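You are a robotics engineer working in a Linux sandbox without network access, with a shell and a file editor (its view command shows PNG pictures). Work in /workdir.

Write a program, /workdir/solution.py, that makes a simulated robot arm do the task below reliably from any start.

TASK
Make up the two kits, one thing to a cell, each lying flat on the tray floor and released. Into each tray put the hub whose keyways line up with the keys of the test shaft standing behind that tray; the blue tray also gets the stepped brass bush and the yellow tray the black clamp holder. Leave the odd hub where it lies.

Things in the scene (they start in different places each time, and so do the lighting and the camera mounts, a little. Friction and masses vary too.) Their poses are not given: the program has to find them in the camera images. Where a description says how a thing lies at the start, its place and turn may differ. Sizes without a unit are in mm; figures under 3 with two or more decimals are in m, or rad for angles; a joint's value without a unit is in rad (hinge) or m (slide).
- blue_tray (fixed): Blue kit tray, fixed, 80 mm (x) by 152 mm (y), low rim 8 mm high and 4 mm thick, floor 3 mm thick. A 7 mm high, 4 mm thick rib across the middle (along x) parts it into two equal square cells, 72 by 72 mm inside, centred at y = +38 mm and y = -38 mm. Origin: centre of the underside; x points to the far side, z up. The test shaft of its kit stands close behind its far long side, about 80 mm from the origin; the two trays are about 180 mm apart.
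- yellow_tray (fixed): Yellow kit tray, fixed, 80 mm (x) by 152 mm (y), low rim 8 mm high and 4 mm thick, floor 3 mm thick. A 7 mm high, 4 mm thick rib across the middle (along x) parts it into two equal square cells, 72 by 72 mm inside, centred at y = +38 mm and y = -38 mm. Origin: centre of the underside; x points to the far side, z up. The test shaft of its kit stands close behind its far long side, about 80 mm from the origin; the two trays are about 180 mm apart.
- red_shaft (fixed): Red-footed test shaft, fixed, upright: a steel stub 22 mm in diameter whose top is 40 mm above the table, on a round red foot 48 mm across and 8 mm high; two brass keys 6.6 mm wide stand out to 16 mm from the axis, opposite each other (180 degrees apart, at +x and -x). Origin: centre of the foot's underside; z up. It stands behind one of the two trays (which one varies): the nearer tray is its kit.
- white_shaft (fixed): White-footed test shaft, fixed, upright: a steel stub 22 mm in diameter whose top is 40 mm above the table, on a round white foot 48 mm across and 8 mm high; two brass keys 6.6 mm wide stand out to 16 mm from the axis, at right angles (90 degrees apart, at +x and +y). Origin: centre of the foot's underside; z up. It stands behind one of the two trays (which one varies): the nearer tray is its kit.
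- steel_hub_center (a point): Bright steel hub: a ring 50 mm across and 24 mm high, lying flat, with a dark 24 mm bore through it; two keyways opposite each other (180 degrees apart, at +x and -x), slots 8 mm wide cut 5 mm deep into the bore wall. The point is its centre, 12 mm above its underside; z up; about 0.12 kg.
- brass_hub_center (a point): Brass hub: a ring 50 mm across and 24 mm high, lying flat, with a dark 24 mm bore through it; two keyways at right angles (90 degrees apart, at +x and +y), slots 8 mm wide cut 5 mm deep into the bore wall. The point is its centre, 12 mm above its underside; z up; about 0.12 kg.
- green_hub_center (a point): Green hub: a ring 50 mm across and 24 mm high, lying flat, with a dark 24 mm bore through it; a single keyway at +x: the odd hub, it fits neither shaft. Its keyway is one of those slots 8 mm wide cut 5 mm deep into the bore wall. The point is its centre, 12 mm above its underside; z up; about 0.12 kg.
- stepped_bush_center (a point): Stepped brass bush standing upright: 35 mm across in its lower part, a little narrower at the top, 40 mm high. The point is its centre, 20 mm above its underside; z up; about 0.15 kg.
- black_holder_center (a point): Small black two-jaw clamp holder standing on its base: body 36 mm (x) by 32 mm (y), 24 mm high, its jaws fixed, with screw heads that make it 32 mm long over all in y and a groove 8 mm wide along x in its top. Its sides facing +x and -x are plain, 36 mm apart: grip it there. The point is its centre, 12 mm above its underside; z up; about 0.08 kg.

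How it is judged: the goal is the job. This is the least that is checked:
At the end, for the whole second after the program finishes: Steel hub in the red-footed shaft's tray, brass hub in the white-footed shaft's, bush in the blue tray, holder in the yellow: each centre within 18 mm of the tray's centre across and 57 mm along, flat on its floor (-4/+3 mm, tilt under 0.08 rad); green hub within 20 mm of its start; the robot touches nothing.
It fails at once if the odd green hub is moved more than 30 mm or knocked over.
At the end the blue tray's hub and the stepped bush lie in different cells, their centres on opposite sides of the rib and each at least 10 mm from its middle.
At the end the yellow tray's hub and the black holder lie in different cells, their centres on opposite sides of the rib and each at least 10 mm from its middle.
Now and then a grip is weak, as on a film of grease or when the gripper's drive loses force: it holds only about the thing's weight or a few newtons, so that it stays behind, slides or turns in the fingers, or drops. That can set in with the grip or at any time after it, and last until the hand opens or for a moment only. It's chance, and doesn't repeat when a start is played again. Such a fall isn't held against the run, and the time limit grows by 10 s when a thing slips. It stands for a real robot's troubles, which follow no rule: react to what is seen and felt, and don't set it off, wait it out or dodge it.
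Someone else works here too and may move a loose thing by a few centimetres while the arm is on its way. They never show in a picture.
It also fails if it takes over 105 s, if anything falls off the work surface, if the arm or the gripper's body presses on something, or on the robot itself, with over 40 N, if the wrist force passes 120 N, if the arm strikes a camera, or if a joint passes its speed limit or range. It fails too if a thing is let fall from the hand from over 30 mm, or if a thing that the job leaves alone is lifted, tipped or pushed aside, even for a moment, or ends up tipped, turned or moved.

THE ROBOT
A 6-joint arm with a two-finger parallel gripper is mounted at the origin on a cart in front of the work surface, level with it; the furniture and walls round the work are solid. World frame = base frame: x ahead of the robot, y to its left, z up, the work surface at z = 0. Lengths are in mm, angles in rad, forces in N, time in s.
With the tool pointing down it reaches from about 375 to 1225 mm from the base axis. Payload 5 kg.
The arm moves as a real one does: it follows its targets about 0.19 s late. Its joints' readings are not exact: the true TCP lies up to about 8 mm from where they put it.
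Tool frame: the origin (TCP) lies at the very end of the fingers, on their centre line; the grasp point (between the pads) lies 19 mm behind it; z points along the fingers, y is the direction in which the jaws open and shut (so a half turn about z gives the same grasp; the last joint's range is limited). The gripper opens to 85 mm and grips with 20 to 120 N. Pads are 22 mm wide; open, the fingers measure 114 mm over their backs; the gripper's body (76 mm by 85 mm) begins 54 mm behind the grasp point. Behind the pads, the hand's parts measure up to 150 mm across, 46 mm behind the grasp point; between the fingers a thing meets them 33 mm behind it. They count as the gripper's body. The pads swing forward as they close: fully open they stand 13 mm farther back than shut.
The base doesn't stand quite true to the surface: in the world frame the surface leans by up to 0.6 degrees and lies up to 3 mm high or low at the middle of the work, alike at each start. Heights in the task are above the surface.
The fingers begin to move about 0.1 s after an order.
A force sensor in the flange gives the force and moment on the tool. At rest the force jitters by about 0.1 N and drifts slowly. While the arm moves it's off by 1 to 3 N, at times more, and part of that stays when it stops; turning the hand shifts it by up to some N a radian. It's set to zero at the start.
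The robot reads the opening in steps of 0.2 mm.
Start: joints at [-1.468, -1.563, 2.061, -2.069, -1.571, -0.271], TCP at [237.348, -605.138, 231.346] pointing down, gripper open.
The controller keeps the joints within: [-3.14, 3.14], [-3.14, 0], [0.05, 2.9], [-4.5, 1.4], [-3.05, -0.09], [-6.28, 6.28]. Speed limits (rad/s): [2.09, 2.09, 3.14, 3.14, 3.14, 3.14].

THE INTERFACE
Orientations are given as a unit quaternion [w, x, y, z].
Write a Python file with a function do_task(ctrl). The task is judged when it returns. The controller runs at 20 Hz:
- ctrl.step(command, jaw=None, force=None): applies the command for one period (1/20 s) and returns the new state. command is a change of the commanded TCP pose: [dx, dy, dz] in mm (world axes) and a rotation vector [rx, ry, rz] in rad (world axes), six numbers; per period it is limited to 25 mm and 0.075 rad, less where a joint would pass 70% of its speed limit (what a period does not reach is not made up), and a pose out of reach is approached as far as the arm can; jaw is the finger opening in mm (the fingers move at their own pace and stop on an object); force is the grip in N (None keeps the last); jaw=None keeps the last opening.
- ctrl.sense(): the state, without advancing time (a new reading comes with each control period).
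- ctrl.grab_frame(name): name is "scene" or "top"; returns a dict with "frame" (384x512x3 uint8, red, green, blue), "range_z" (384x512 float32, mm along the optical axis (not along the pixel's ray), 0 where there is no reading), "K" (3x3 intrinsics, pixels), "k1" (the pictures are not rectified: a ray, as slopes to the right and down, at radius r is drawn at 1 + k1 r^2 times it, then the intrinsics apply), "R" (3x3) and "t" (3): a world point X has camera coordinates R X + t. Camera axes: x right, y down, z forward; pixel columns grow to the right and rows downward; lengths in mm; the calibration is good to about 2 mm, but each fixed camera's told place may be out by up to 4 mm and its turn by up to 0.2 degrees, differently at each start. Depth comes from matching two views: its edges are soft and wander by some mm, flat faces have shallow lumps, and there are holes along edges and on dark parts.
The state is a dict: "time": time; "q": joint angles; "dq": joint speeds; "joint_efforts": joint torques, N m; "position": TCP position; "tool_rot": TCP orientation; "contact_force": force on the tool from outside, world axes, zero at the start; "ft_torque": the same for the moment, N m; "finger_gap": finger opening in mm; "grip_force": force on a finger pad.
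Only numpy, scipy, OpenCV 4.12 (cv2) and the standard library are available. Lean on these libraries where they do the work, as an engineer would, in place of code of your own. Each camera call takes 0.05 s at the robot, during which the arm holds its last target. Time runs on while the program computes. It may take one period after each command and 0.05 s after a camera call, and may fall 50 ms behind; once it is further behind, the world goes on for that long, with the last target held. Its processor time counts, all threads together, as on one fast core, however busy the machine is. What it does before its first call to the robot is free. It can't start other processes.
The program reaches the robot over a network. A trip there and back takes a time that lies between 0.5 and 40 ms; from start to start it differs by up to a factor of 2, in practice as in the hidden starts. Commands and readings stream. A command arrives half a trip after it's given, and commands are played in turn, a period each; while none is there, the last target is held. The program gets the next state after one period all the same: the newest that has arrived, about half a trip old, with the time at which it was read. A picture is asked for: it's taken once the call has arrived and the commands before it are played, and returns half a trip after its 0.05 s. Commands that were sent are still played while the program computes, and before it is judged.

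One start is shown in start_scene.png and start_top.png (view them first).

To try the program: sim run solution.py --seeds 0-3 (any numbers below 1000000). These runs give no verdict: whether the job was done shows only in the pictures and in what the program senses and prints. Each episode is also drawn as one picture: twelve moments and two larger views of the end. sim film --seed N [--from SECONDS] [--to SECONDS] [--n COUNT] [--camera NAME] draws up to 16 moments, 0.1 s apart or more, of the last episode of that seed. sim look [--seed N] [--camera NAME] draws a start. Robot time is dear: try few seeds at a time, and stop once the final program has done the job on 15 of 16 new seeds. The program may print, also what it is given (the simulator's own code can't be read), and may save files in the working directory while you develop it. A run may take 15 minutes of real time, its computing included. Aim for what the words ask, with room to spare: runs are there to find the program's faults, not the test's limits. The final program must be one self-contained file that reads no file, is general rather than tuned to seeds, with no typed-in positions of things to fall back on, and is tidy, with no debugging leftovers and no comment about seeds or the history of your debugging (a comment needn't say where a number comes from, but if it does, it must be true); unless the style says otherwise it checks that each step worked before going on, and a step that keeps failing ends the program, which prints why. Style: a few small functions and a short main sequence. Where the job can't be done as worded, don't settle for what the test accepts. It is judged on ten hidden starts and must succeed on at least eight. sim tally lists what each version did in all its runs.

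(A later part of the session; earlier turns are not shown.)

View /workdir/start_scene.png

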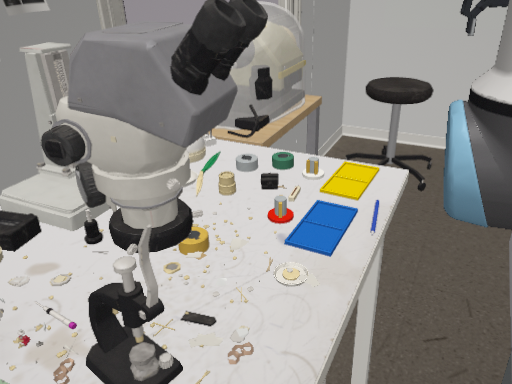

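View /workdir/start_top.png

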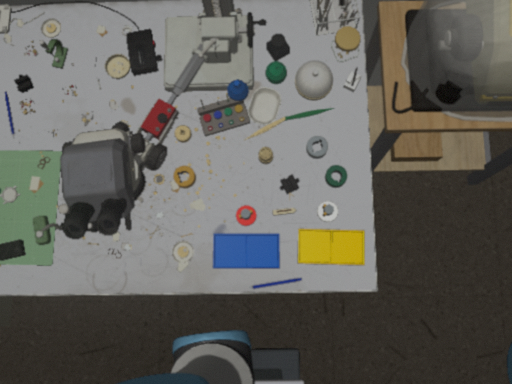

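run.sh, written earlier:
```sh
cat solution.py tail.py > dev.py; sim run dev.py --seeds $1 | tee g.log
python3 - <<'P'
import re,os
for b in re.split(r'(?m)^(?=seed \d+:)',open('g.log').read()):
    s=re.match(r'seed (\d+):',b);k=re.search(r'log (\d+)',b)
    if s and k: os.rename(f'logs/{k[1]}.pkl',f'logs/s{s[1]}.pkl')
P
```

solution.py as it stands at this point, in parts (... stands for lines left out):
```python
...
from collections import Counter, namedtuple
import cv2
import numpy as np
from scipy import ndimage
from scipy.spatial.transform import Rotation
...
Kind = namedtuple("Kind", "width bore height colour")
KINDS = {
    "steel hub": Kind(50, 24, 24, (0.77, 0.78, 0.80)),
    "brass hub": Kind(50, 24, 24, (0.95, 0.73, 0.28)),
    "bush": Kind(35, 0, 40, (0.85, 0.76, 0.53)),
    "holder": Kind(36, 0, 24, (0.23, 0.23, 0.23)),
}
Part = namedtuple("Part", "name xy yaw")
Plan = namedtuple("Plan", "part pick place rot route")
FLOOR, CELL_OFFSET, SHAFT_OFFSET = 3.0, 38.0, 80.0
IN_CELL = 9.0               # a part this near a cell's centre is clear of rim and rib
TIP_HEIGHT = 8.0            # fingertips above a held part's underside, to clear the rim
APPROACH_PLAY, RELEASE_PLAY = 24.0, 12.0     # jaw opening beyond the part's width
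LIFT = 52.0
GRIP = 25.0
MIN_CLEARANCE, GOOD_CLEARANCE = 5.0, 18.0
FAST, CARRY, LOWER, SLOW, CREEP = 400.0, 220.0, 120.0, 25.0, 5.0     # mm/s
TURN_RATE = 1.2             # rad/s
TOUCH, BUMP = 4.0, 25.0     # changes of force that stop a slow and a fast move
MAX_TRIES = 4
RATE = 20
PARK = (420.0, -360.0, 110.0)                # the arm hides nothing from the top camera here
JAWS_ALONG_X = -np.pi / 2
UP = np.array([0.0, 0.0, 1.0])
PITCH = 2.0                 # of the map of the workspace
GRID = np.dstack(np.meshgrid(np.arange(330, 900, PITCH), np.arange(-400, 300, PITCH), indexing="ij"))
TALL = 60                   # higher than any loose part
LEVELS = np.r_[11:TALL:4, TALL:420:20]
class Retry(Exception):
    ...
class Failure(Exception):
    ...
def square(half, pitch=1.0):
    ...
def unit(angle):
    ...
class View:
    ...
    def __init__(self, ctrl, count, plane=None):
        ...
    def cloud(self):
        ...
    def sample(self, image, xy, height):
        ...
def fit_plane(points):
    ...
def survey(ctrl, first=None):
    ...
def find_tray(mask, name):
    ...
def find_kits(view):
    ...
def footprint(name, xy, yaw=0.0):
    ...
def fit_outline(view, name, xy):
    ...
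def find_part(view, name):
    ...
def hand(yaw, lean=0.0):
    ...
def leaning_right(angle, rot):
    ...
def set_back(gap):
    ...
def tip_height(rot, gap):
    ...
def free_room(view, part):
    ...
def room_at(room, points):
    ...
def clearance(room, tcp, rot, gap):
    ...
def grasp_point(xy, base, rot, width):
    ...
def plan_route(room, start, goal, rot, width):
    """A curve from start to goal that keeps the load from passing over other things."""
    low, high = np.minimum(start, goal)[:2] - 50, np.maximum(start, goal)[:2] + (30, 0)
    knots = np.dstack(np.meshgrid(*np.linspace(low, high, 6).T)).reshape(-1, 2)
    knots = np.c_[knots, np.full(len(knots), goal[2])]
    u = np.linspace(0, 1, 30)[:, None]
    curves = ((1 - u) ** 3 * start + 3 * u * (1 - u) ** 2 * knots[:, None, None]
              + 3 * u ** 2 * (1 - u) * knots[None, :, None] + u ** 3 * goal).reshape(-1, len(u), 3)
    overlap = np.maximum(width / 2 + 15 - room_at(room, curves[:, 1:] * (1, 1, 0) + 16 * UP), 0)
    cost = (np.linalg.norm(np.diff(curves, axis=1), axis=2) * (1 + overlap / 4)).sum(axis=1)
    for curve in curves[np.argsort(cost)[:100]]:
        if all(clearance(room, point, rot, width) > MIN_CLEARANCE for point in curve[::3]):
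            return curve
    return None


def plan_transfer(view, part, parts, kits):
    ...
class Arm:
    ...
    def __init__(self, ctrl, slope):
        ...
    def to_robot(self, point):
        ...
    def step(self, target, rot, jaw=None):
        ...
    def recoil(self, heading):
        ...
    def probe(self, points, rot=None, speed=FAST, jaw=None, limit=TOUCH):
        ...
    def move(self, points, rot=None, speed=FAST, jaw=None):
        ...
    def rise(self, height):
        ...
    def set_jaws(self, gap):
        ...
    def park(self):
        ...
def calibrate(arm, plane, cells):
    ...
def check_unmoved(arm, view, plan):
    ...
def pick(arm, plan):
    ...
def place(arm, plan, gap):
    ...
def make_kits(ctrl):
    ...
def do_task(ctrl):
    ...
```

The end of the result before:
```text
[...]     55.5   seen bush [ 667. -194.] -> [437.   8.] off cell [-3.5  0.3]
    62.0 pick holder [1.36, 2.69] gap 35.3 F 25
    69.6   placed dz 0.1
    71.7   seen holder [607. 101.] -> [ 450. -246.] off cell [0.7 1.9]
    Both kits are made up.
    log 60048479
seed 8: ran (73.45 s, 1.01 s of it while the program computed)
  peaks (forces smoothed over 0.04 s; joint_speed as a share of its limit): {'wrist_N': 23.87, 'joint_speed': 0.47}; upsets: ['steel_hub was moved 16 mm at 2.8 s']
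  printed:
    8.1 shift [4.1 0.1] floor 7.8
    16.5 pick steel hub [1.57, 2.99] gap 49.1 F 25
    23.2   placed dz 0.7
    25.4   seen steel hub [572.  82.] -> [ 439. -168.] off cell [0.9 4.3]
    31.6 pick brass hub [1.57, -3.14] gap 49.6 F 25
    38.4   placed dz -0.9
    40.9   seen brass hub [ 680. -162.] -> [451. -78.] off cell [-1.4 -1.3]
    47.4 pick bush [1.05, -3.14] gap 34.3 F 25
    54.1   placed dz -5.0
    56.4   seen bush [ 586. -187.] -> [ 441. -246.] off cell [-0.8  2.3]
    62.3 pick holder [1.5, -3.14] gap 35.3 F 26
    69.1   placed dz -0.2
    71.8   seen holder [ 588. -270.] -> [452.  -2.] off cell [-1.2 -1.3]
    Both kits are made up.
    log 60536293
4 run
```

```bash
cd /workdir; python3 - <<'E'
import pickle,numpy as np
np.set_printoptions(precision=1,suppress=True,linewidth=160)
for s,a,b,st in((0,30.9,32.6,1),(0,56.3,57.5,1),(8,47.2,54.2,3),(0,13.5,16.3,2),(0,20,23,2)):
    r=pickle.load(open(f'logs/s{s}.pkl','rb'))[0];print(s);print(r[(r[:,0]>a)&(r[:,0]<b)][::st])
E
sim film --seed 0 --from 56.4 --to 57.9 --n 8 --camera top
```

```text
0
[[  30.9  598.1 -280.9    8.2    1.3   -0.8    0.8   55.     0. ]
 [  31.   598.2 -281.     8.3   -1.4    1.3   12.1   48.9   23.7]
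 [  31.   598.3 -281.1    8.5    2.    -0.6    4.6   48.9   25.9]
 [  31.1  598.3 -281.1    8.5    2.    -0.4    4.4   48.9   25.9]
 [  31.1  598.3 -281.1    8.5    1.9   -0.2    4.8   48.9   25.9]
 [  31.2  598.3 -281.1    8.5    2.5   -0.8    3.4   48.9   25.8]
 [  31.2  598.3 -281.     8.5    2.5   -0.6   -0.6   48.7   25.9]
 [  31.3  598.1 -280.9    8.8    1.9   -0.4   -2.2   48.7   26.1]
 [  31.3  598.  -280.8    9.8    1.4   -0.9   -1.5   48.7   26.1]
 [  31.4  597.9 -280.8   11.7    1.4   -0.3   -2.    48.7   26.1]
 [  31.4  597.9 -280.8   14.6    1.5   -1.    -1.7   48.7   26.1]
 [  31.5  597.9 -280.8   18.5    0.9   -0.8   -1.5   48.7   26.1]
 [  31.5  598.  -280.8   23.     2.    -0.8   -1.1   48.7   26.1]
 [  31.6  598.  -280.8   28.1    1.2   -0.9   -1.8   48.7   26.1]
 [  31.6  598.1 -280.9   33.4    1.3   -0.1   -1.4   48.7   26.1]
 [  31.7  598.1 -280.9   38.8    1.2    0.6   -2.    48.7   26.1]
 [  31.7  598.2 -280.9   43.9    1.3    0.3   -0.7   48.7   26.1]
 [  31.8  598.2 -281.    48.6    2.1   -0.2   -1.1   48.7   26.1]
 [  31.8  598.2 -281.    52.4    2.    -0.4   -1.1   48.7   26.1]
 [  31.9  598.2 -281.    55.2    1.7   -0.7   -1.2   48.7   26.1]
 [  31.9  598.2 -281.    57.1    1.8   -0.6   -1.7   48.5   29.8]
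 [  32.   598.2 -280.9   58.3    2.    -0.5   -1.3   48.9   15.6]
 [  32.   598.2 -280.9   59.     2.     0.1   -1.5   48.9   13.1]
 [  32.1  598.1 -280.9   59.5    1.9   -0.4   -1.6   48.9   12.1]
 [  32.1  598.1 -280.9   59.7    1.6   -0.7   -0.9   48.9    8.9]
 [  32.2  598.1 -280.9   59.9    1.6   -0.6   -0.2   45.6    0. ]
 [  32.2  598.1 -280.8   60.     1.6   -0.6   -0.6   37.9    0. ]
 [  32.3  598.1 -280.5   60.1    1.8   -0.8   -0.5   29.9    0. ]
 [  32.3  598.  -279.8   60.2    1.7   -1.1   -0.7   21.9    0. ]
 [  32.4  597.8 -278.3   60.3    2.    -0.9   -0.2   13.9    0. ]
 [  32.4  597.6 -275.7   60.4    1.3   -1.6   -0.1    5.9    0. ]
 [  32.5  597.2 -271.9   60.5    1.9    0.1    0.     0.3    0. ]
 [  32.5  596.7 -267.4   60.6    1.7   -0.4    0.5    0.     0. ]
 [  32.6  596.3 -263.8   60.7    1.4   -1.2    0.2    0.     0. ]]
0
[[ 56.3 662.6  77.6  14.9   4.6  -4.    1.3  39.5   0. ]
 [ 56.4 662.7  77.6  14.9   4.2  -3.    3.5  34.3  25.5]
 [ 56.4 662.8  77.6  15.    3.5  -2.9   4.2  34.3  25.8]
 [ 56.5 662.8  77.6  15.    3.3  -3.2   4.3  34.3  25.8]
 [ 56.5 662.8  77.6  15.    3.7  -3.1   2.7  34.3  25.7]
 [ 56.6 662.8  77.6  15.    4.3  -2.9   2.7  34.3  25.7]
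 [ 56.6 662.7  77.6  15.    3.8  -2.6  -0.4  34.3  24.5]
 [ 56.7 662.5  77.7  15.4   4.   -2.3  -0.6  34.5  15.1]
 [ 56.7 662.4  77.7  16.4   4.   -3.3  -0.4  34.5  14.5]
 [ 56.8 662.4  77.7  18.3   3.7  -3.5  -0.1  34.5  13.7]
 [ 56.8 662.4  77.7  21.2   3.6  -3.6  -0.3  34.5  12.5]
 [ 56.9 662.4  77.7  25.1   3.4  -1.9  -0.5  34.5  11. ]
 [ 56.9 662.5  77.7  29.6   3.8  -2.4  -0.8  34.5   9.2]
 [ 57.  662.5  77.7  34.7   3.   -2.5   0.4  34.5   9.3]
 [ 57.  662.6  77.6  40.    2.   -1.6   0.3  33.9  13.3]
 [ 57.1 662.6  77.6  45.4   1.2  -5.8   0.2  31.5   7.2]
 [ 57.1 662.7  77.6  50.6   3.4  -2.7   1.3  23.5   0. ]
 [ 57.2 662.8  77.6  55.2   3.9  -2.2   0.7  15.5   0. ]
 [ 57.2 662.8  77.6  59.    3.3  -2.3   1.8   7.5   0. ]
 [ 57.3 662.8  77.6  61.9   3.9  -3.1   1.7   0.7   0. ]
 [ 57.3 662.8  77.6  63.8   3.7  -3.1   1.5   0.    0. ]
 [ 57.4 662.8  77.6  65.    4.   -2.9   0.8   0.    0. ]
 [ 57.4 662.7  77.6  65.7   4.2  -2.4   1.3   0.    0. ]
 [ 57.5 662.7  77.6  66.2   4.4  -2.7   1.3   0.    0. ]]
8
[[  47.2  590.1 -186.9   10.4   -1.2    3.6    0.4   47.     0. ]
 [  47.4  590.3 -187.    10.5   -1.5    4.1    3.9   34.3   25.1]
 [  47.5  590.3 -187.    10.6   -1.6    4.3    2.5   34.3   25.1]
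 [  47.7  590.  -186.8   11.9   -1.1    3.3   -1.8   34.3   25. ]
 [  47.8  589.9 -186.8   20.6   -1.     3.7   -2.7   34.3   25. ]
 [  48.   590.1 -186.9   35.5   -1.1    5.2   -1.7   34.3   25. ]
 [  48.1  590.2 -187.    50.7   -2.4    3.    -0.8   34.3   25. ]
 [  48.3  590.2 -187.    59.2   -1.9    3.3   -1.3   34.3   25. ]
 [  48.4  590.1 -186.9   61.6   -1.9    4.    -1.7   34.3   25. ]
 [  48.6  590.  -187.    62.1   -1.9    4.2   -2.3   34.3   25. ]
 [  48.7  588.8 -189.1   62.3   -1.5    4.4   -1.2   34.3   25. ]
 [  48.9  583.1 -199.2   62.6   -0.7    4.5   -1.9   34.3   25. ]
 [  49.   570.7 -218.5   63.2   -0.7    3.9   -1.8   34.3   25. ]
 [  49.2  552.4 -241.2   63.9   -0.9    4.    -2.    34.3   25. ]
 [  49.3  528.5 -259.9   64.8   -0.3    3.6   -1.2   34.3   25. ]
 [  49.5  499.7 -267.2   65.5    0.2    2.8   -2.    34.3   25. ]
 [  49.6  472.9 -261.8   65.9   -0.7    3.2   -2.8   34.3   25. ]
 [  49.8  455.4 -253.6   65.9   -1.6    4.1   -1.6   34.3   25. ]
 [  49.9  448.2 -249.5   66.    -1.6    4.    -1.7   34.3   25. ]
 [  50.1  446.3 -248.4   65.9   -1.4    3.6   -1.5   34.3   25. ]
 [  50.2  446.  -248.2   65.3   -1.7    3.    -0.7   34.3   25. ]
 [  50.4  446.  -248.2   59.8   -2.     3.8   -0.6   34.3   25. ]
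 [  50.5  445.8 -248.1   50.3   -1.2    3.8   -1.2   34.3   25. ]
 [  50.7  445.8 -248.    45.5   -1.7    3.7   -1.6   34.3   25. ]
 [  50.8  445.8 -248.1   44.2   -1.5    4.1   -1.1   34.3   25. ]
 [  51.   445.9 -248.1   42.4   -2.3    3.6   -1.8   34.3   25. ]
 [  51.1  445.8 -248.1   39.2   -2.1    3.9   -1.1   34.3   25. ]
 [  51.3  445.8 -248.1   35.6   -1.3    3.9   -1.8   34.3   25. ]
 [  51.4  445.8 -248.1   31.9   -1.5    4.1   -1.1   34.3   25. ]
 [  51.6  445.8 -248.1   28.2   -1.5    3.9   -1.3   34.3   25.2]
 [  51.7  445.8 -248.1   24.6   -1.3    4.1   -0.9   34.5   18.2]
 [  51.9  445.8 -248.1   20.9   -1.3    4.4   -1.    34.5   18. ]
 [  52.   445.8 -248.1   18.1   -1.6    4.1   -1.4   34.5   18. ]
 [  52.2  445.8 -248.1   17.1   -1.2    3.4   -1.    34.5   18. ]
 [  52.3  445.8 -248.1   16.6   -1.3    3.4   -1.3   34.5   18. ]
 [  52.5  445.8 -248.1   15.9   -1.7    4.    -1.2   34.5   18. ]
 [  52.6  445.8 -248.1   15.2   -2.1    3.7   -1.    34.5   18. ]
 [  52.8  445.8 -248.1   14.4   -1.7    4.    -0.9   34.5   18. ]
 [  52.9  445.8 -248.1   13.7   -1.1    3.9   -1.1   34.5   18. ]
 [  53.1  445.9 -248.2   13.1   -1.9    4.     2.4   34.5   17.9]
 [  53.2  445.9 -248.2   12.4   -1.4    4.1    1.7   34.5   18. ]
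 [  53.4  445.9 -248.2   11.6   -1.8    4.1    1.5   34.5   18. ]
 [  53.5  445.9 -248.2   10.9   -1.9    4.7    1.8   34.5   18. ]
 [  53.7  445.9 -248.2   10.2   -2.4    4.4    1.7   34.5   18. ]
 [  53.8  445.9 -248.2    9.5   -2.6    4.1    2.    34.6   18. ]
 [  54.   445.9 -248.2    9.1   -2.     3.4    0.2   46.3    0. ]
 [  54.1  445.9 -248.2    9.    -2.2    3.6    0.    46.3    0. ]]
0
[[  13.5  696.2 -151.    58.9    0.9    0.2    0.8   74.     0. ]
 [  13.6  696.3 -151.    54.2    1.4   -0.5   -0.5   74.     0. ]
 [  13.7  696.3 -151.    46.2    1.5    0.1   -0.4   74.     0. ]
 [  13.8  696.2 -151.    36.8    1.1   -1.5   -0.6   74.     0. ]
 [  13.9  696.1 -150.9   29.     0.8   -1.6   -0.9   74.     0. ]
 [  14.   696.  -150.9   24.5    1.7   -0.4   -0.5   74.     0. ]
 [  14.1  696.  -150.9   22.7    1.8   -0.8    0.1   74.     0. ]
 [  14.2  696.1 -150.9   22.     1.5   -0.7    0.1   74.     0. ]
 [  14.3  696.1 -150.9   21.6    1.3   -0.4    0.3   74.     0. ]
 [  14.4  696.1 -150.9   21.2    1.8   -0.5    0.3   74.     0. ]
 [  14.5  696.1 -150.9   20.7    1.5   -0.7    0.2   74.     0. ]
 [  14.6  696.1 -150.9   20.2    1.6   -1.1   -0.1   74.     0. ]
 [  14.7  696.1 -150.9   19.7    1.6   -0.9   -0.2   74.     0. ]
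 [  14.8  696.1 -150.9   19.2    1.6   -0.7   -0.2   74.     0. ]
 [  14.9  696.1 -150.9   18.8    2.1   -1.2   -0.4   74.     0. ]
 [  15.   696.1 -150.9   18.3    1.4   -0.8   -0.3   74.     0. ]
 [  15.1  696.1 -150.9   17.8    1.5   -0.7    0.1   74.     0. ]
 [  15.2  696.1 -150.9   17.3    1.5   -0.9    0.1   74.     0. ]
 [  15.3  696.1 -150.9   16.9    1.7   -1.1    0.2   74.     0. ]
 [  15.4  696.1 -150.9   16.4    0.9   -1.1   -0.    74.     0. ]
 [  15.5  696.2 -150.9   15.7    0.9   -1.3    0.1   74.     0. ]
 [  15.6  696.2 -150.9   14.2    2.9   -0.9    0.6   74.     0. ]
 [  15.7  696.2 -150.9   12.2    2.6   -0.1    0.4   74.     0. ]
 [  15.8  696.1 -150.9   10.2    1.5   -0.5   -0.3   74.     0. ]
 [  15.9  696.1 -150.9    9.1    1.4   -0.1   -0.4   74.     0. ]
 [  16.   696.1 -150.9    8.7    1.4   -0.    -0.1   74.     0. ]
 [  16.1  696.1 -150.9    8.5    1.5   -0.    -0.2   62.3    0. ]
 [  16.2  696.2 -150.9    8.6   -0.9    0.5   10.9   48.7   23.4]]
0
[[  20.   454.  -182.9   41.7    1.6   -0.2   -1.2   48.5   26.9]
 [  20.1  454.  -183.    40.3    1.6   -0.3   -0.8   48.5   26.9]
 [  20.2  454.  -182.9   38.2    1.2   -0.9   -0.9   48.5   26.9]
 [  20.3  454.  -182.9   35.9    2.2   -0.8   -0.8   48.5   26.9]
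 [  20.4  454.  -182.9   33.5    2.2   -0.7   -1.1   48.5   26.9]
 [  20.5  454.  -182.9   31.1    1.5   -0.8   -1.    48.5   26.9]
 [  20.6  454.  -182.9   28.6    2.3   -0.4   -1.5   48.5   26.9]
 [  20.7  454.  -182.9   26.2    1.9   -0.5   -1.4   48.5   26.9]
 [  20.8  454.  -182.9   23.7    1.2   -0.8   -0.9   48.5   26.9]
 [  20.9  454.  -182.9   21.3    0.9   -0.6   -2.1   48.5   26.9]
 [  21.   454.  -182.9   18.8    1.5   -0.2   -0.9   48.5   26.9]
 [  21.1  454.  -182.9   16.7    1.8   -0.3   -1.5   48.5   26.9]
 [  21.2  454.  -182.9   15.5    2.2   -0.7   -0.4   48.5   26.9]
 [  21.3  454.  -182.9   15.1    1.3    0.2   -1.3   48.5   26.9]
 [  21.4  454.  -182.9   14.7    1.7    0.    -0.5   48.5   26.9]
 [  21.5  454.  -182.9   14.3    1.6   -0.2   -0.9   48.5   26.9]
 [  21.6  454.  -182.9   13.8    1.8   -0.1   -1.4   48.5   26.9]
 [  21.7  454.  -182.9   13.3    2.1   -0.3   -1.4   48.5   26.9]
 [  21.8  454.  -182.9   12.9    2.4    0.1   -1.1   48.5   26.9]
 [  21.9  454.  -182.9   12.4    1.8   -0.3   -0.4   48.5   26.9]
 [  22.   454.  -182.9   11.9    1.8   -0.3   -1.1   48.5   26.9]
 [  22.1  454.  -182.9   11.4    1.9   -0.6   -1.1   48.5   26.9]
 [  22.2  454.2 -183.1   11.1    0.1    1.1   10.2   48.5   28.2]
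 [  22.3  454.3 -183.2   11.3    1.5    0.1   -1.8   48.5   26.9]
 [  22.4  454.3 -183.2   12.7    1.8   -0.2   -0.7   48.5   26.9]
 [  22.5  454.2 -183.1   12.2    1.7    0.4   -1.2   48.5   26.9]
 [  22.6  454.2 -183.1   11.8    1.6   -0.6   -1.3   48.5   26.9]
 [  22.7  454.1 -183.1   11.6    1.9   -0.8   -1.4   48.5   26.9]
 [  22.8  454.2 -183.1   11.6    2.2   -0.1   -0.6   59.9    0. ]
 [  22.9  454.2 -183.1   11.6    2.    -0.5   -0.4   60.6    0. ]]
picture: /workdir/pics/part_0_0.png
```

View /workdir/pics/part_0_0.png

```bash
cd /workdir; sim tally; sed -n '/^# -* moving/,$p' solution.py
```

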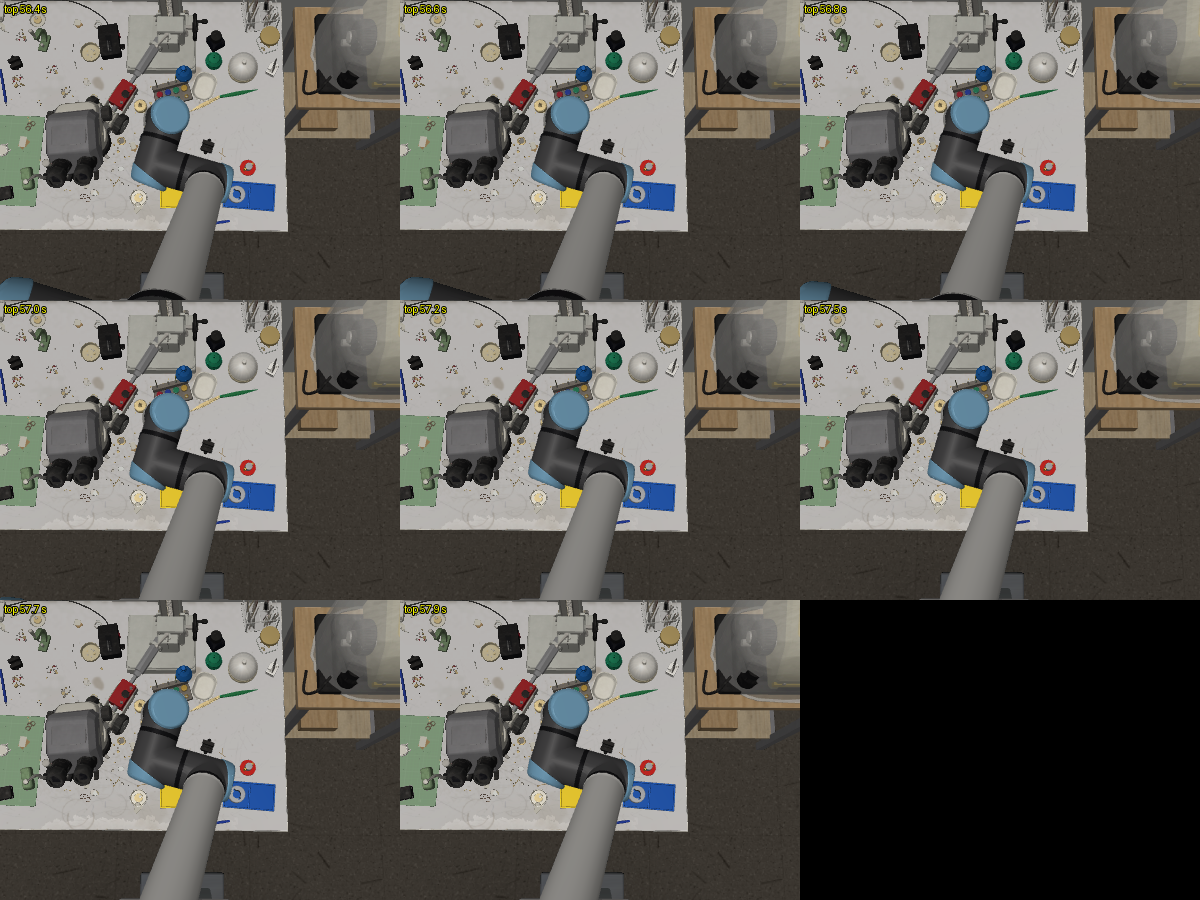

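```text
version 1, grab.py: 2 runs, on seeds 0-1; peak wrist force 0 N, highest fall 0 mm, largest shift of a thing to be left alone 0 mm
version 2, grab.py: 12 runs, on seeds 0-11; peak wrist force 0 N, highest fall 0 mm, largest shift of a thing to be left alone 0 mm
version 3, exp1.py: 1 runs, on seeds 0; peak wrist force 121 N, highest fall 0 mm, largest shift of a thing to be left alone 0 mm
version 4, exp1.py: 1 runs, on seeds 0; peak wrist force 14 N, highest fall 0 mm, largest shift of a thing to be left alone 0 mm
version 5, dev.py: 2 runs, on seeds 0-1; peak wrist force 28 N, highest fall 0 mm, largest shift of a thing to be left alone 0 mm
version 6, dev.py: 4 runs, on seeds 0,2,7-8; peak wrist force 27 N, highest fall 21 mm, largest shift of a thing to be left alone 0 mm
The program as it stands hasn't run.
# ---------------------------------------------------------------- moving

class Arm:
    """Force-guarded moves, given in the bench frame."""

    def __init__(self, ctrl, slope):
        self.ctrl, self.slope = ctrl, slope
        self.shift = np.zeros(3)
        self.state = ctrl.sense()
        self.target = np.array(self.state["position"], float)
        self.rot = Rotation.from_quat(np.roll(self.state["tool_rot"], -1))
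        self.holding = False

    def to_robot(self, point):
        return point + self.shift + np.multiply.outer(point[..., :2] @ self.slope, UP)

    def step(self, target, rot, jaw=None):
        command = np.r_[target - self.target, (rot * self.rot.inv()).as_rotvec()]
        self.state = self.ctrl.step(command, jaw=jaw, force=GRIP)
        self.target, self.rot = target, rot
        if self.holding and self.state["finger_gap"] < 6:
            self.holding = False
            raise Retry("it slipped out of the fingers")

    def recoil(self, heading):
        """Break off a contact at once, then wait just short of it."""
        self.contact = np.array(self.state["position"], float)
        for back in (5, 3, 0.5, 0.5, 0.5, 0.5, 0.5, 0.5):
            self.step(self.contact - back * heading, self.rot)

    def probe(self, points, rot=None, speed=FAST, jaw=None, limit=TOUCH):
        """Run smoothly through `points` and come to rest. True if a contact stopped it."""
        path = np.vstack([self.target, self.to_robot(np.array(points, float))])
        along = np.r_[0, np.cumsum(np.linalg.norm(np.diff(path, axis=0), axis=1) + 1e-9)]
        first = self.rot
        turn = np.zeros(3) if rot is None else (rot * first.inv()).as_rotvec()
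        cruise = int(RATE * max(along[-1] / speed, np.linalg.norm(turn) / TURN_RATE)) + 1
        pace = np.convolve(np.ones(cruise), np.hanning(3 + int(min(speed, 200) / 20))[1:-1])
        at_rest, heading = np.array(self.state["contact_force"]), -UP
        for share in np.r_[np.cumsum(pace) / pace.sum(), np.ones(RATE)]:
            target = np.array([np.interp(share * along[-1], along, axis) for axis in path.T])
            self.step(target, Rotation.from_rotvec(share * turn) * first, jaw)
            lag = self.target - self.state["position"]
            if np.linalg.norm(lag) > 0.3:
                heading = lag / np.linalg.norm(lag)
            if np.linalg.norm(self.state["contact_force"] - at_rest) > limit:
                self.recoil(heading)
                return True
            if share == 1 and np.linalg.norm(lag) < 1:
                return False
        raise Failure("the arm did not reach its target")

    def move(self, points, rot=None, speed=FAST, jaw=None):
        """A move on which nothing should be met."""
        if self.probe(points, rot, speed, jaw, BUMP):
            raise Failure("the arm bumped into something")

    def rise(self, height):
        """Go straight up to at least this height."""
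        point = self.target - self.shift
        self.move(np.r_[point[:2], max(height, point[2] - point[:2] @ self.slope)], speed=CARRY)

    def set_jaws(self, gap):
        """Order an opening, wait for the fingers to stop, and return where they did."""
        readings = []
        while len(readings) < 5 or np.ptp(readings[-3:]) > 0.3 and len(readings) < 2 * RATE:
            self.step(self.target, self.rot, gap)
            readings.append(self.state["finger_gap"])
        return readings[-1]

    def park(self):
        self.move(PARK, leaning_right(0.4, hand(JAWS_ALONG_X)))


def calibrate(arm, plane, cells):
    """Tie the arm to the bench frame, using the empty yellow tray."""
    cell, centre = cells[0], cells.mean(axis=0)
    arm.shift[2] = -cell @ arm.slope
    arm.move(np.r_[cell, 70], hand(JAWS_ALONG_X), jaw=0)
    arm.move(np.r_[cell, 18], speed=LOWER)
    if not arm.probe(np.r_[cell, -12], speed=CREEP):
        raise Failure("did not feel the tray floor")
    arm.shift[2] += arm.contact[2] - arm.to_robot(np.r_[cell, FLOOR])[2]

    lean, height, patch = 0.6, 50, square(22, 0.5)
    arm.rise(25)
    arm.move(np.r_[centre, height], leaning_right(lean, hand(JAWS_ALONG_X)))
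    view = View(arm.ctrl, 3, plane)
    _, green, blue = cv2.split(view.sample(view.colour, centre + patch + (0, 10), height + 11 * np.sin(lean)))
    yellow = green - blue
    fingers = patch[yellow < np.percentile(yellow, 80) / 2] + (0, 10)
    if not 100 < len(fingers) < yellow.size / 2:
        raise Failure("cannot see the fingertips over the tray")
    end = fingers[:, 1].max()
    error = np.array([fingers[fingers[:, 1] > end - 4, 0].mean(), end - 11 * np.cos(lean)])
    if np.linalg.norm(error) > 19:
        raise Failure("the fingertips are not where the joints put them")
    arm.shift[:2] -= error


def check_unmoved(arm, view, plan):
    """Stop beside the part, leaning out of the camera's way, and see that it is still there."""
    part, axes = plan.part, plan.rot.as_matrix()
    sight = (view.eye[:2] - part.xy) / view.eye[2]
    beside = part.xy + 95 * sight - (0, 45 + 45 * abs(axes[1, 1]))
    extra_lean = max(0.45 - sight[1] - np.arcsin(axes[1, 2]), 0)
    arm.move(np.r_[beside, 95], leaning_right(extra_lean, plan.rot), jaw=KINDS[part.name].width + APPROACH_PLAY)
    now = fit_outline(View(arm.ctrl, 2, view.plane), part.name, part.xy)
    if now is None or np.linalg.norm(now.xy - part.xy) > 3 or abs(np.sin(now.yaw - part.yaw)) > 0.2:
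        raise Retry("it has been moved")


def pick(arm, plan):
    """Come down round the part, creeping where the fingertips pass its top, and grip it."""
    kind = KINDS[plan.part.name]
    to_top = kind.height - TIP_HEIGHT - set_back(kind.width + APPROACH_PLAY) + set_back(kind.width)
    arm.move(plan.pick + LIFT * UP, plan.rot)
    arm.move(plan.pick + (to_top + 3) * UP, speed=LOWER)
    if arm.probe(plan.pick + (to_top - 3) * UP, speed=CREEP) or arm.probe(plan.pick, speed=SLOW, limit=2 * TOUCH):
        raise Retry("the fingers came down on something")
    gap = arm.set_jaws(0)
    low, high = (30, 48) if plan.part.name == "holder" else (kind.width - 3.5, kind.width + 2)
    if not low < gap < high or arm.state["grip_force"] < GRIP / 2:
        force = arm.state["grip_force"]
        arm.set_jaws(kind.width + APPROACH_PLAY)
        raise Retry(f"poor grip ({gap:.1f} mm, {force:.0f} N)")
    arm.holding = True
    return gap


def place(arm, plan, gap):
    """Carry the part to its cell, lower it until it is felt to stand, and let go."""
    arm.move(plan.route[0], speed=LOWER)
    arm.move(plan.route, speed=CARRY)
    arm.move(plan.place + 30 * UP, speed=LOWER)
    if abs(arm.state["finger_gap"] - gap) < 1.5:     # else it has slid and hangs lower
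        arm.probe(plan.place + 3 * UP, speed=SLOW, limit=1.5 * TOUCH)
    arm.probe(plan.place - 5 * UP, speed=CREEP)
    arm.holding = False
    if arm.set_jaws(gap + RELEASE_PLAY) < gap + RELEASE_PLAY / 2:
        raise Failure("the fingers did not open")


def make_kits(ctrl):
    first = survey(ctrl)
    kits = find_kits(first)
    arm = Arm(ctrl, first.plane[:2])
    calibrate(arm, first.plane, kits["holder"])
    tries = Counter()
    while True:
        arm.park()
        view = survey(ctrl, first)
        parts = [part for part in (find_part(view, name) for name in KINDS) if part]
        todo = [part for part in parts if abs(kits[part.name] - part.xy).max(axis=1).min() > IN_CELL]
        if len(parts) == len(KINDS) and not todo:
            return
        plan = next(filter(None, (plan_transfer(view, part, parts, kits) for part in todo)), None)
        name = plan.part.name if plan else None
        tries[name] += 1
        if tries[name] > MAX_TRIES:
            unseen = sorted(set(KINDS) - {part.name for part in parts})
            raise Failure(f"the {name} is not in its cell after {MAX_TRIES} tries" if plan else
                          f"not found: {unseen}; no clear way to move: {[part.name for part in todo]}")
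        if plan:
            try:
                check_unmoved(arm, view, plan)
                place(arm, plan, pick(arm, plan))
            except Retry as why:
                print(f"{arm.state['time']:.1f} s, {name}: {why}; trying again")
            arm.rise(plan.place[2] + LIFT)


def do_task(ctrl):
    try:
        make_kits(ctrl)
        print("Both kits are made up.")
    except Failure as why:
        print(f"Stopped: {why}")
```

```bash
cd /workdir; python3 - <<'E'
t=open('solution.py').read()
def rep(a,b):
    global t
    assert t.count(a)==1,a
    t=t.replace(a,b)
rep("400.0, 220.0, 120.0, 25.0, 5.0","460.0, 240.0, 120.0, 25.0, 5.0")
rep("np.minimum(start, goal)[:2] - 50,","np.minimum(start, goal)[:2] - (50, 20),")
rep("""        self.holding = False

    def to_robot""","""        self.holding = False
        self.weakest = GRIP         # least pad force since the part was gripped
        self.contact = None         # where the last contact was felt

    def to_robot""")
rep("""        self.target, self.rot = target, rot
""","""        self.target, self.rot = target, rot
        self.weakest = min(self.weakest, self.state["grip_force"])
""")
rep("np.linalg.norm(lag) < 1:","np.linalg.norm(lag) < max(speed / 50, 0.3):")
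rep('"""Run smoothly through `points` and come to rest. True if a contact stopped it."""','"""Run smoothly through `points`, the slower the more exactly. True if a contact stopped it."""')
rep("(5, 3, 0.5, 0.5, 0.5, 0.5, 0.5, 0.5)","(5, 2, 0.3, 0.3, 0.3, 0.3)")
rep("""    view = View(arm.ctrl, 3, plane)
""","""    arm.move(np.r_[centre, height], speed=CREEP)        # settle
    view = View(arm.ctrl, 3, plane)
""")
rep("    arm.holding = True\n","    arm.holding, arm.weakest = True, GRIP\n")
rep("""    arm.move(plan.place + 30 * UP, speed=LOWER)
    if abs(arm.state["finger_gap"] - gap) < 1.5:     # else it has slid and hangs lower
        arm.probe(plan.place + 3 * UP, speed=SLOW, limit=1.5 * TOUCH)
""","""    sag = 0 if arm.weakest > 0.85 * GRIP else 22        # after a weak spell the part may hang lower
    arm.probe(plan.place + (10 + sag) * UP, speed=LOWER, limit=3 * TOUCH)
    if abs(arm.state["finger_gap"] - gap) < 1.5:        # else it has shifted: creep all the way
        arm.probe(plan.place + 2.5 * UP, speed=SLOW, limit=1.5 * TOUCH)
""")
open('solution.py','w').write(t)
E
bash run.sh 20-25 2>&1 | grep -v -e drawn -e '    log'
```

```text
seed 20: ran (65.24 s, 1.18 s of it while the program computed)
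  peaks (forces smoothed over 0.04 s; joint_speed as a share of its limit): {'wrist_N': 26.05, 'joint_speed': 0.46}; upsets: ['steel_hub was moved 26 mm at 1.4 s']
  printed:
    7.2 shift [2.9 1.1] floor 7.3
    14.2 pick steel hub [1.57, -3.14] gap 49.6 F 25
    19.3   placed dz -0.4
    21.3   seen steel hub [ 572. -114.] -> [439. -86.] off cell [-2.  -2.2]
    27.3 pick brass hub [1.57, -3.14] gap 48.9 F 26
    33.1   placed dz -1.4
    34.9   seen brass hub [648. -54.] -> [ 434. -181.] off cell [-1.3  1.2]
    40.9 pick bush [2.09, -3.14] gap 34.3 F 25
    46.7   placed dz -0.4
    48.9   seen bush [ 588. -284.] -> [440. -13.] off cell [-1.2 -5.2]
    55.1 pick holder [2.62, -3.14] gap 35.3 F 26
    61.3   placed dz -1.4
    63.5   seen holder [622.  29.] -> [ 443. -258.] off cell [ 1.6 -0. ]
    Both kits are made up.
seed 21: ran (73.51 s, 1.42 s of it while the program computed)
  peaks (forces smoothed over 0.04 s; joint_speed as a share of its limit): {'wrist_N': 27.84, 'joint_speed': 0.65}
  printed:
    7.6 shift [-0.7 -6.9] floor 7.8
    15.3 pick steel hub [1.57, -3.14] gap 48.9 F 25
    20.7   placed dz 0.2
    22.6   seen steel hub [648. -41.] -> [ 458. -171.] off cell [-0.   0.8]
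    28.5 pick brass hub [1.57, -3.14] gap 49.1 F 26
    29.3 s, brass hub: it slipped out of the fingers; trying again
    37.0 pick brass hub [1.57, -3.14] gap 48.5 F 28
    42.7   placed dz -0.9
    44.8   seen brass hub [ 670. -177.] -> [448. -63.] off cell [-1.5 -1.5]
    51.0 pick bush [2.09, -3.14] gap 34.3 F 25
    56.1   placed dz -0.2
    58.0   seen bush [ 600. -243.] -> [ 455. -248.] off cell [ 1.7 -0.3]
    64.4 pick holder [0.59, -3.14] gap 35.3 F 25
    69.5   placed dz -0.1
    71.8   seen holder [599.  32.] -> [453.  16.] off cell [-1.3  1.7]
    Both kits are made up.
seed 22: ran (66.32 s, 1.15 s of it while the program computed)
  peaks (forces smoothed over 0.04 s; joint_speed as a share of its limit): {'wrist_N': 50.6, 'joint_speed': 0.64}
  printed:
    7.3 shift [ 3.8 -0.4] floor 7.3
    14.6 pick steel hub [1.57, 2.99] gap 48.5 F 26
    20.5   placed dz -0.4
    22.3   seen steel hub [590.  63.] -> [ 437. -180.] off cell [-0.8  4.2]
    28.3 pick brass hub [2.09, -3.14] gap 49.4 F 25
    33.5   placed dz -0.1
    35.5   seen brass hub [600. -41.] -> [442. -71.] off cell [-1.  -1.3]
    42.2 pick bush [0.52, -3.14] gap 34.3 F 25
    48.0   placed dz 6.6
    50.2   seen bush [ 696. -140.] -> [443.   7.] off cell [1.6 0.7]
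    56.8 pick holder [0.1, -3.14] gap 35.3 F 25
    62.0   placed dz -0.1
    64.6   seen holder [ 583. -208.] -> [ 443. -258.] off cell [1.2 2.1]
    Both kits are made up.
seed 23: ran (65.45 s, 2.42 s of it while the program computed)
  peaks (forces smoothed over 0.04 s; joint_speed as a share of its limit): {'wrist_N': 25.91, 'joint_speed': 0.57}; upsets: ['steel_hub was moved 27 mm at 1.9 s']
  printed:
    7.5 shift [ 2.8 -0.4] floor 7.8
    15.0 pick brass hub [1.57, -3.14] gap 49.6 F 25
    20.0   placed dz -0.2
    21.9   seen brass hub [ 587. -169.] -> [ 451. -176.] off cell [-0.5  1.3]
    28.6 pick bush [1.57, -3.14] gap 34.3 F 25
    29.4 s, bush: it slipped out of the fingers; trying again
    31.5   seen bush [596.  -3.] -> [591.  -3.] off cell [139.5 174.3]
    38.2 pick bush [1.57, -3.14] gap 34.3 F 25
    43.8   placed dz 0.0
    45.5   seen bush [591.  -3.] -> [ 446. -248.] off cell [-0.5  5.1]
    51.8 pick holder [0.52, -3.14] gap 35.3 F 25
    57.5   placed dz -1.1
    59.8   seen holder [ 683. -113.] -> [447. -69.] off cell [0.1 2. ]
    Stopped: not found: []; no clear way to move: ['steel hub']
seed 24: ran (68.14 s, 1.32 s of it while the program computed)
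  peaks (forces smoothed over 0.04 s; joint_speed as a share of its limit): {'wrist_N': 27.04, 'joint_speed': 0.43}; upsets: ['steel_hub was moved 35 mm at 9.9 s']
  printed:
    7.3 shift [ 3.5 -7.9] floor 7.3
    10.4 s, steel hub: it has been moved; trying again
    12.6   seen steel hub [598. 105.] -> [568.  91.] off cell [122.8  69.2]
    18.8 pick steel hub [1.57, 2.99] gap 49.1 F 24
    23.8   placed dz 0.0
    26.1   seen steel hub [568.  91.] -> [442.  24.] off cell [-3.2  2.2]
    32.0 pick brass hub [1.57, -3.14] gap 48.7 F 26
    37.5   placed dz -0.5
    39.3   seen brass hub [650. -80.] -> [ 440. -173.] off cell [-1.7  0.7]
    45.5 pick bush [1.57, -3.14] gap 34.3 F 25
    51.4   placed dz -1.2
    53.5   seen bush [ 613. -264.] -> [442. -58.] off cell [-2.9 -3.8]
    59.3 pick holder [1.43, -3.14] gap 35.3 F 26
    64.7   placed dz -0.5
    66.5   seen holder [ 619. -200.] -> [ 436. -249.] off cell [-0.5  0.5]
    Both kits are made up.
seed 25: ran (75.38 s, 1.32 s of it while the program computed)
  peaks (forces smoothed over 0.04 s; joint_speed as a share of its limit): {'wrist_N': 26.94, 'joint_speed': 0.44}
  printed:
    7.5 shift [ 7.2 -1.4] floor 7.8
    15.1 pick steel hub [1.57, -3.14] gap 48.7 F 26
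    21.0   placed dz -1.8
    22.8   seen steel hub [ 681. -131.] -> [ 435. -187.] off cell [ 1.3 -1.7]
    28.8 pick brass hub [1.57, -3.14] gap 48.7 F 27
    29.7 s, brass hub: it slipped out of the fingers; trying again
    31.8   seen brass hub [657. -45.] -> [654. -43.] off cell [215.9  22.1]
    37.7 pick brass hub [1.57, -3.14] gap 48.5 F 27
    43.4   placed dz -1.6
    45.5   seen brass hub [654. -43.] -> [436. -65.] off cell [-2.1  0.1]
    52.0 pick bush [2.36, -3.14] gap 34.3 F 25
    57.5   placed dz -1.1
    59.6   seen bush [ 601. -170.] -> [ 437. -261.] off cell [4.4 0.2]
    65.8 pick holder [1.4, 2.99] gap 31.5 F 25
    71.4   placed dz -1.5
    73.7   seen holder [623.  69.] -> [434.  12.] off cell [-0.3  1.2]
    Both kits are made up.
6 run
```

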